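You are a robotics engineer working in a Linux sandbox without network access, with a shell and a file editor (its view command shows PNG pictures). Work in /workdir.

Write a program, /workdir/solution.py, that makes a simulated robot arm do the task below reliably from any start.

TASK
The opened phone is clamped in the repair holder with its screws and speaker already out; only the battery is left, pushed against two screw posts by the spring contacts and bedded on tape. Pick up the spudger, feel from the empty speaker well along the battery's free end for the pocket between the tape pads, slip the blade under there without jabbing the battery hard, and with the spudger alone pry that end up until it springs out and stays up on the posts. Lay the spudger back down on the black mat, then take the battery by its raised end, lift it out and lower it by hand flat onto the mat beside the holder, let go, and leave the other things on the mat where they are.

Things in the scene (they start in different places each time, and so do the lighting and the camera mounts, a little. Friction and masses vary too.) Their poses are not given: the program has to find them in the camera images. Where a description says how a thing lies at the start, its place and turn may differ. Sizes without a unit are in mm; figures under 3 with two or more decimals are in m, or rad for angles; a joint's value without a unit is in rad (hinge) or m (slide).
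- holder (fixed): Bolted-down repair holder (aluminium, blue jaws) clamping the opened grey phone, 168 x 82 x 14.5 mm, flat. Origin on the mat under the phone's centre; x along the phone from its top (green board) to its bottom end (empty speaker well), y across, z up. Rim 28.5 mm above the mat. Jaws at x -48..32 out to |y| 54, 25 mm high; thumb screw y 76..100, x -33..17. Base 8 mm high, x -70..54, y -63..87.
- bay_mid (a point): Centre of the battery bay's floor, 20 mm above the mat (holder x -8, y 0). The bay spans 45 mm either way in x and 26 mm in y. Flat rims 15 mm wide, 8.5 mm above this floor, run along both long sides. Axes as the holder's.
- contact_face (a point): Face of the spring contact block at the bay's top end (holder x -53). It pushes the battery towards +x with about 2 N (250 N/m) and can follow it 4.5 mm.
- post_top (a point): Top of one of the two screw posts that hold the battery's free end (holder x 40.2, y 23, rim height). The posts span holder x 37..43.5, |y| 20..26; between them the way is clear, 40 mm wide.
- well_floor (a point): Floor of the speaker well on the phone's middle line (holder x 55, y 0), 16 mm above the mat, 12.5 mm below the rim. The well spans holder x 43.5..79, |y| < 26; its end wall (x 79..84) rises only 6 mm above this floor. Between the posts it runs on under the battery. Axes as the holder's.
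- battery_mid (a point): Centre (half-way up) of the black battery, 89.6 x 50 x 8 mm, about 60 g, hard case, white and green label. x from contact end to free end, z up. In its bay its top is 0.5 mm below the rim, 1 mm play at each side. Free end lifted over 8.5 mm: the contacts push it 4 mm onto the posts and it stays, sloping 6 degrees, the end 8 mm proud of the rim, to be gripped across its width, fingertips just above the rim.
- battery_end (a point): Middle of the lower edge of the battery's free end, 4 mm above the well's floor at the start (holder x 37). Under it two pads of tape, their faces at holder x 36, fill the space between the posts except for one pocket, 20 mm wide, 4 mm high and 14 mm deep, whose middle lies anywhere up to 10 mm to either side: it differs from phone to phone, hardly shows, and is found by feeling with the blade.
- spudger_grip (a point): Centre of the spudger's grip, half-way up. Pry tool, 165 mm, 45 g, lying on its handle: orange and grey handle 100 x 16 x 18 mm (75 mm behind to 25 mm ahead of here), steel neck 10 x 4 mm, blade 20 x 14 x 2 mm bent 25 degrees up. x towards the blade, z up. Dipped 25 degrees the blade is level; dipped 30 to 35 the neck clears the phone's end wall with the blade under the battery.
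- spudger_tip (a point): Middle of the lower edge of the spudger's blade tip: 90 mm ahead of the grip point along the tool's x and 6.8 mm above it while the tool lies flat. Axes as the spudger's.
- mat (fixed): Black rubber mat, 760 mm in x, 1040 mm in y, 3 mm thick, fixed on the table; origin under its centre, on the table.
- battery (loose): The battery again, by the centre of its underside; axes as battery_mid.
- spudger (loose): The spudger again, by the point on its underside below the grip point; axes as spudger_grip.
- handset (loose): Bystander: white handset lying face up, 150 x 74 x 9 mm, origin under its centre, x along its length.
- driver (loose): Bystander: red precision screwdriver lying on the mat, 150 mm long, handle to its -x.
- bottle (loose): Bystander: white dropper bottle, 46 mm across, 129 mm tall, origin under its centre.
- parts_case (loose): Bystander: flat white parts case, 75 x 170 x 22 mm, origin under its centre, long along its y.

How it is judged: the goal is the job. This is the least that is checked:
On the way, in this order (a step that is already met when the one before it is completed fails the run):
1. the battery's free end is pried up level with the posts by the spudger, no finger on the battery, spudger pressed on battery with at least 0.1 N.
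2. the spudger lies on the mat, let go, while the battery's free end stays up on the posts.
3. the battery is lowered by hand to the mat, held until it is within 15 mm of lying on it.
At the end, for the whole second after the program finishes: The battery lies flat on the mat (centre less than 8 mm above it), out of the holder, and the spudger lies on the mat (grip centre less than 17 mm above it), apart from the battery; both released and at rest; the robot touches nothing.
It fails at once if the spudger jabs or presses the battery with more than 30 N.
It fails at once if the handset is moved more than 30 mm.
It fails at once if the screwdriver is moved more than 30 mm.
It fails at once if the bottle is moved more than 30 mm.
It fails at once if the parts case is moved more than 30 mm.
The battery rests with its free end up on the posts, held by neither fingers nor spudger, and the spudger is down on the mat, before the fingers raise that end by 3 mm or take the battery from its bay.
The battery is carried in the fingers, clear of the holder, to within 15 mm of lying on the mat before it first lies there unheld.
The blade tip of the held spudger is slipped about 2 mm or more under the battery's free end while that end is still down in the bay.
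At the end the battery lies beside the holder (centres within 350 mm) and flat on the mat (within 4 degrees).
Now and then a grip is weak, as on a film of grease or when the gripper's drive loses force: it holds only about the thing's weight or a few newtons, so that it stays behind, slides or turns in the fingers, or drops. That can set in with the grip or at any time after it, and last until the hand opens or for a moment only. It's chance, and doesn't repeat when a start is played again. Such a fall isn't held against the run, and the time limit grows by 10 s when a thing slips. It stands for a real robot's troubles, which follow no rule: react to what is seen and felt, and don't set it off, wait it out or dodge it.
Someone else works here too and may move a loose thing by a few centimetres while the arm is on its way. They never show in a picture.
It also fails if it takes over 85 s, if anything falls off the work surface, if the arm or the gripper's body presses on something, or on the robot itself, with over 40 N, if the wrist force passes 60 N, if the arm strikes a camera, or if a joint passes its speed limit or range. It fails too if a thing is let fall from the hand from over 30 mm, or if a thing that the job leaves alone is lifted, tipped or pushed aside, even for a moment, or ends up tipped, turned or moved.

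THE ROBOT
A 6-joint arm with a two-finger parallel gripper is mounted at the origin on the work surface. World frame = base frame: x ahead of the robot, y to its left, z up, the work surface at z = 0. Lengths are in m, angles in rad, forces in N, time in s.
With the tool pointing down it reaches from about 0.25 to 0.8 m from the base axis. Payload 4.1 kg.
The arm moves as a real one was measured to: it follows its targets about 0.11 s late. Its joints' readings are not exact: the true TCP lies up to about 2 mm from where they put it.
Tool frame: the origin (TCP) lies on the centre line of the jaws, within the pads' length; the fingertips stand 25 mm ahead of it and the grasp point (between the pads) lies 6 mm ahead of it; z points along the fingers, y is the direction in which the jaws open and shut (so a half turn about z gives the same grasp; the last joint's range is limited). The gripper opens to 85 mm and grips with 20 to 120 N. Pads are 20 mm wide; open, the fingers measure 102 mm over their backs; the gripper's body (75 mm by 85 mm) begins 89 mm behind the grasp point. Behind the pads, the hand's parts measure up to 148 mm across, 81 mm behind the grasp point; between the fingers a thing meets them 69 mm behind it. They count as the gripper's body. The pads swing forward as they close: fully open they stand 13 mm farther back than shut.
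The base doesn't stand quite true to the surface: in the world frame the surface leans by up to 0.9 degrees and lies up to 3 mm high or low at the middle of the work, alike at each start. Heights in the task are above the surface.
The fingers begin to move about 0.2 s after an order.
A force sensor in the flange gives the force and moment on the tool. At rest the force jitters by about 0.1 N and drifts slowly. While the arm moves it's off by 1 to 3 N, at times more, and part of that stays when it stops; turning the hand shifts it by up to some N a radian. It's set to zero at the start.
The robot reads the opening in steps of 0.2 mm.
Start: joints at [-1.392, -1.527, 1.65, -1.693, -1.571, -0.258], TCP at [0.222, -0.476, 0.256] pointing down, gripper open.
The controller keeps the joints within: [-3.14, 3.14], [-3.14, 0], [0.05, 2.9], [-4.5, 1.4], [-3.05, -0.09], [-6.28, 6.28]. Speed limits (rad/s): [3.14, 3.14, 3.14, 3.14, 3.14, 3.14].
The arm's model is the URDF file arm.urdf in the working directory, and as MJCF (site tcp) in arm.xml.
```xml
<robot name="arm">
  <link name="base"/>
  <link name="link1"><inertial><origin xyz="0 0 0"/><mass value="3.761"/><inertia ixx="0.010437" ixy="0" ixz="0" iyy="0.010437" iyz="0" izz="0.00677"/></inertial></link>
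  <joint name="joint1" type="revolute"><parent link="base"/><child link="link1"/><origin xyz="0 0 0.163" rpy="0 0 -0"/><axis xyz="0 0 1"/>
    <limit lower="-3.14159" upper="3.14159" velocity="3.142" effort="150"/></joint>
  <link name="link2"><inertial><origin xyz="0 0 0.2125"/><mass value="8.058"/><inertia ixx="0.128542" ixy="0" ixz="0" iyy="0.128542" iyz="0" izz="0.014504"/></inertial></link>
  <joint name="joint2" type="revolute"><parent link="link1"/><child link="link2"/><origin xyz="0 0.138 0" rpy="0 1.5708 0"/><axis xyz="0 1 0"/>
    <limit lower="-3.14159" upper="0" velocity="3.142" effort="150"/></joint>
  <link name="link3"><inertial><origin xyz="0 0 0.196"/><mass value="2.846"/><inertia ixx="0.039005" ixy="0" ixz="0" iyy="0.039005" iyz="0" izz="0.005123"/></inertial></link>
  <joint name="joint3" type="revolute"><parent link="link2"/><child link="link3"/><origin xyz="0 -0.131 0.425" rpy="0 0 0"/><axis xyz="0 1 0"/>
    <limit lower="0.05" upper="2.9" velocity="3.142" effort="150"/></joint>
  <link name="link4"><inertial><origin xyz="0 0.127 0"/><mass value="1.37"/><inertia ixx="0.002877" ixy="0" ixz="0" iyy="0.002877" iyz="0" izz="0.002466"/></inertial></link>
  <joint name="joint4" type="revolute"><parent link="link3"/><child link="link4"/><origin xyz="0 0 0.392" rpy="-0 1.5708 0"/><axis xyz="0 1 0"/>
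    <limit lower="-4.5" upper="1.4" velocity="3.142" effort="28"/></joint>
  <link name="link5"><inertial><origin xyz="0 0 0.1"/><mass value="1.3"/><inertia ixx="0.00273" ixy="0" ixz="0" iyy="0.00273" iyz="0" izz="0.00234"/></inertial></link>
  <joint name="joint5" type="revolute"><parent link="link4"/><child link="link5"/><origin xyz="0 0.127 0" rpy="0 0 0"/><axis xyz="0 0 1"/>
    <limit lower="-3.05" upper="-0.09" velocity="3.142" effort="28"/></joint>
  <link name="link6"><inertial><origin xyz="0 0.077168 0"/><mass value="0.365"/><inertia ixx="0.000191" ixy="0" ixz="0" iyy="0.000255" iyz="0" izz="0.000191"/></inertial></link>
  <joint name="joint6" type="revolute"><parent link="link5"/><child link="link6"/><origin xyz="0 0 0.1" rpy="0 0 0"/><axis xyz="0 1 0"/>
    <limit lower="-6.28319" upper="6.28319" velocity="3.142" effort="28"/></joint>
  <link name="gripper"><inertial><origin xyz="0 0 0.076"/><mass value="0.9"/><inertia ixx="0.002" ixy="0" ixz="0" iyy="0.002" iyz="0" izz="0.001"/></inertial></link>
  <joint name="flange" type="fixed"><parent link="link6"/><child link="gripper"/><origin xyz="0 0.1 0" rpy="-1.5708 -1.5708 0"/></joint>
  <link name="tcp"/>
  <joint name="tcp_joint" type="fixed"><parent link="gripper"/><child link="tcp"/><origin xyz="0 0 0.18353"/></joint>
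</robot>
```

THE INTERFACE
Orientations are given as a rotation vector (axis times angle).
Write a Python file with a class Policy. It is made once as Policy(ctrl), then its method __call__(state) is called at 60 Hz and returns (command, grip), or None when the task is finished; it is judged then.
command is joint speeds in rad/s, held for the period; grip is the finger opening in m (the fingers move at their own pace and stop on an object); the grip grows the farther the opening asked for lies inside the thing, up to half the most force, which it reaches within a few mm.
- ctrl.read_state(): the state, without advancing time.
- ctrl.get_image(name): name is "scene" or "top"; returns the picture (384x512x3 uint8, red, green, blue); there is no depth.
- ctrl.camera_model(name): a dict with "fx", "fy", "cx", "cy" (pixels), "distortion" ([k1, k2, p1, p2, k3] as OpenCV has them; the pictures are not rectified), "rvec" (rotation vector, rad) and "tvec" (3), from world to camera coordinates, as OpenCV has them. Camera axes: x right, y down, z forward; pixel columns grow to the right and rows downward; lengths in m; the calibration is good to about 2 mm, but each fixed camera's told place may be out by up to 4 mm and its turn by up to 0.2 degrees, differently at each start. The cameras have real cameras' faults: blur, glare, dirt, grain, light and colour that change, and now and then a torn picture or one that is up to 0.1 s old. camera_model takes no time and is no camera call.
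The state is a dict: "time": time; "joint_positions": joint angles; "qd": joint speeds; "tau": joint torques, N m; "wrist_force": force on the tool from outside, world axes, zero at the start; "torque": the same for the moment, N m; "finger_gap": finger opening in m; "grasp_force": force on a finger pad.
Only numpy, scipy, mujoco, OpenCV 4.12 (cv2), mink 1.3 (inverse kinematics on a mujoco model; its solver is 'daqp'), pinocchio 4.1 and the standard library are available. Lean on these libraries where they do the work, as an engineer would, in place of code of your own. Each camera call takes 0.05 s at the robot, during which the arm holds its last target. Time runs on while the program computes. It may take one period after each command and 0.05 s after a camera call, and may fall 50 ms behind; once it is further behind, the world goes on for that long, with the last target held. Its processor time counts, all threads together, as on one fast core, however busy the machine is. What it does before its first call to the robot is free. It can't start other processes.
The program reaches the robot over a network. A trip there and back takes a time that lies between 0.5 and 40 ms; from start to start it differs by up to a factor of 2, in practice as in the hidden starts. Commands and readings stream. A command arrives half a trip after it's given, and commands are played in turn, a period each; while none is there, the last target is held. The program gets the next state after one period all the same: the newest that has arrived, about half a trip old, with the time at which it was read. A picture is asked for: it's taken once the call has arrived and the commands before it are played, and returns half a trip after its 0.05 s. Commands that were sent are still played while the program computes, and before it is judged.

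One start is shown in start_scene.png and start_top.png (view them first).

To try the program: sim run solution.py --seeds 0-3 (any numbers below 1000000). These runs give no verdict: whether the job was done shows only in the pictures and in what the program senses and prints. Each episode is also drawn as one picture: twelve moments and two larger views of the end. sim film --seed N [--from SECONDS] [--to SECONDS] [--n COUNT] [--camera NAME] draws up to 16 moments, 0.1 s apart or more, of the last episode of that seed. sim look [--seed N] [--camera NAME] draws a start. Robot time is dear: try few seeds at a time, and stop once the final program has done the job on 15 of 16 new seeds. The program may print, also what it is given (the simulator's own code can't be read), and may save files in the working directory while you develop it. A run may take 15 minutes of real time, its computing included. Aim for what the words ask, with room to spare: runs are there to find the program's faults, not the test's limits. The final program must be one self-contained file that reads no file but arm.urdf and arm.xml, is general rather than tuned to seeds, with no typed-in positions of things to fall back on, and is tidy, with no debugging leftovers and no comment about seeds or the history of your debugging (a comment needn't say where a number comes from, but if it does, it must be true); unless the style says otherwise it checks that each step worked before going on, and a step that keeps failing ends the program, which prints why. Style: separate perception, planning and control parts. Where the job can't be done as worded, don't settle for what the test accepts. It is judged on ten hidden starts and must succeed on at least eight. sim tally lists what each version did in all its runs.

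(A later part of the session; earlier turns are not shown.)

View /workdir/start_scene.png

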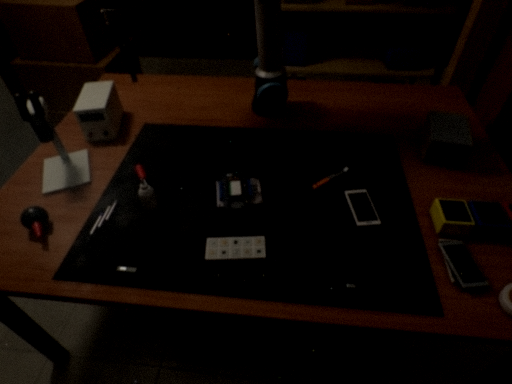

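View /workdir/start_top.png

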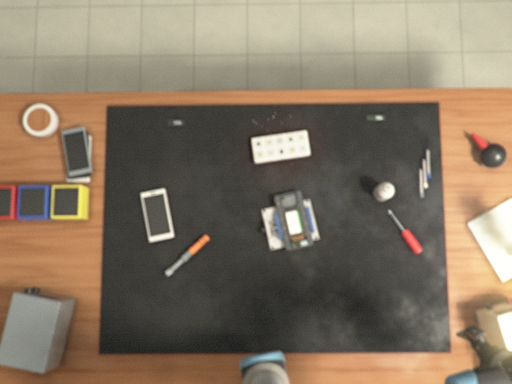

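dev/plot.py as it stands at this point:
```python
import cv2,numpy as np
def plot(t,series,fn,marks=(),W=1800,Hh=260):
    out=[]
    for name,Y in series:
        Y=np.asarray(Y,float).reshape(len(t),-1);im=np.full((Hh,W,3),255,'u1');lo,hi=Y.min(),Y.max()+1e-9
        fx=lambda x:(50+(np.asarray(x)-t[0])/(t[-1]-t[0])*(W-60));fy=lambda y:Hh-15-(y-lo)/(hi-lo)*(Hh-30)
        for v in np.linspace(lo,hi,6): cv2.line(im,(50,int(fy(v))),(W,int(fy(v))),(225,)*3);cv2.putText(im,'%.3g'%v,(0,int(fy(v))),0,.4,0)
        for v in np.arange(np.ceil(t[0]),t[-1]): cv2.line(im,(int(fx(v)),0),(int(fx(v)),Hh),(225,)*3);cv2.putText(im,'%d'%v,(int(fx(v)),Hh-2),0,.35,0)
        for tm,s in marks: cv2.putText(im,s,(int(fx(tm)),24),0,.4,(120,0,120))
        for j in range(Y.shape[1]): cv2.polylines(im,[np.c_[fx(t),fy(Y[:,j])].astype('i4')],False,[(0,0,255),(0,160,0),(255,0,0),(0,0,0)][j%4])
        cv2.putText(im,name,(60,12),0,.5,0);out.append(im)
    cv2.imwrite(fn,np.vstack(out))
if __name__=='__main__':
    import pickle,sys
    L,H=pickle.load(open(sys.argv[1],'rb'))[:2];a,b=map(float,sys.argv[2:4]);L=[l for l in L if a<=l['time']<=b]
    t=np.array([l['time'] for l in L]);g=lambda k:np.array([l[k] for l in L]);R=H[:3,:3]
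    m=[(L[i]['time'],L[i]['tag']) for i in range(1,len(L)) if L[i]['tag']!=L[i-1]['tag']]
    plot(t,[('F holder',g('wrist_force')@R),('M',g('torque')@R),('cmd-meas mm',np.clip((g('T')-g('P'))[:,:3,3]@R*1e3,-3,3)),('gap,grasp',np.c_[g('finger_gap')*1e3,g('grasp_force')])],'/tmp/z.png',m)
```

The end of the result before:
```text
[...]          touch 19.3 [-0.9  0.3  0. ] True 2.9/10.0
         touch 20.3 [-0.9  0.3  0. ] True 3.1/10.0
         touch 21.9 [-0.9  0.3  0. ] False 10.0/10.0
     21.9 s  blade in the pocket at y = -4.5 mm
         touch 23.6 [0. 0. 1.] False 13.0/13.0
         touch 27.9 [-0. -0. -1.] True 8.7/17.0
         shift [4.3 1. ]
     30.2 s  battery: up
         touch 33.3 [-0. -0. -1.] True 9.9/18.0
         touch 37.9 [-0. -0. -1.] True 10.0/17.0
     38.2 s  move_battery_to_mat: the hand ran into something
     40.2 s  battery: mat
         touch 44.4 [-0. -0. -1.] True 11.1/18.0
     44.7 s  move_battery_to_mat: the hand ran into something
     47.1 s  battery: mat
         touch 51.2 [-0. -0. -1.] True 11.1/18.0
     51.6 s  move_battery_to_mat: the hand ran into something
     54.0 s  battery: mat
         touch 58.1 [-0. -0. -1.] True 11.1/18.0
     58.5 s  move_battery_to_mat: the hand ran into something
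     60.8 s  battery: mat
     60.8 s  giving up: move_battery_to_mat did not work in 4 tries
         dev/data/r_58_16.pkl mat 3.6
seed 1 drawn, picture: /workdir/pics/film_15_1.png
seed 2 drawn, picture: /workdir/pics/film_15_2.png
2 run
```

View /workdir/pics/film_15_2.png

```bash
cd /workdir; python dev/plot.py dev/data/r_58_16.pkl 31 48; cp /tmp/z.png /tmp/z1.png;python dev/plot.py dev/data/r_56_-11.pkl 3 15
```

View /tmp/z1.png

View /tmp/z.png

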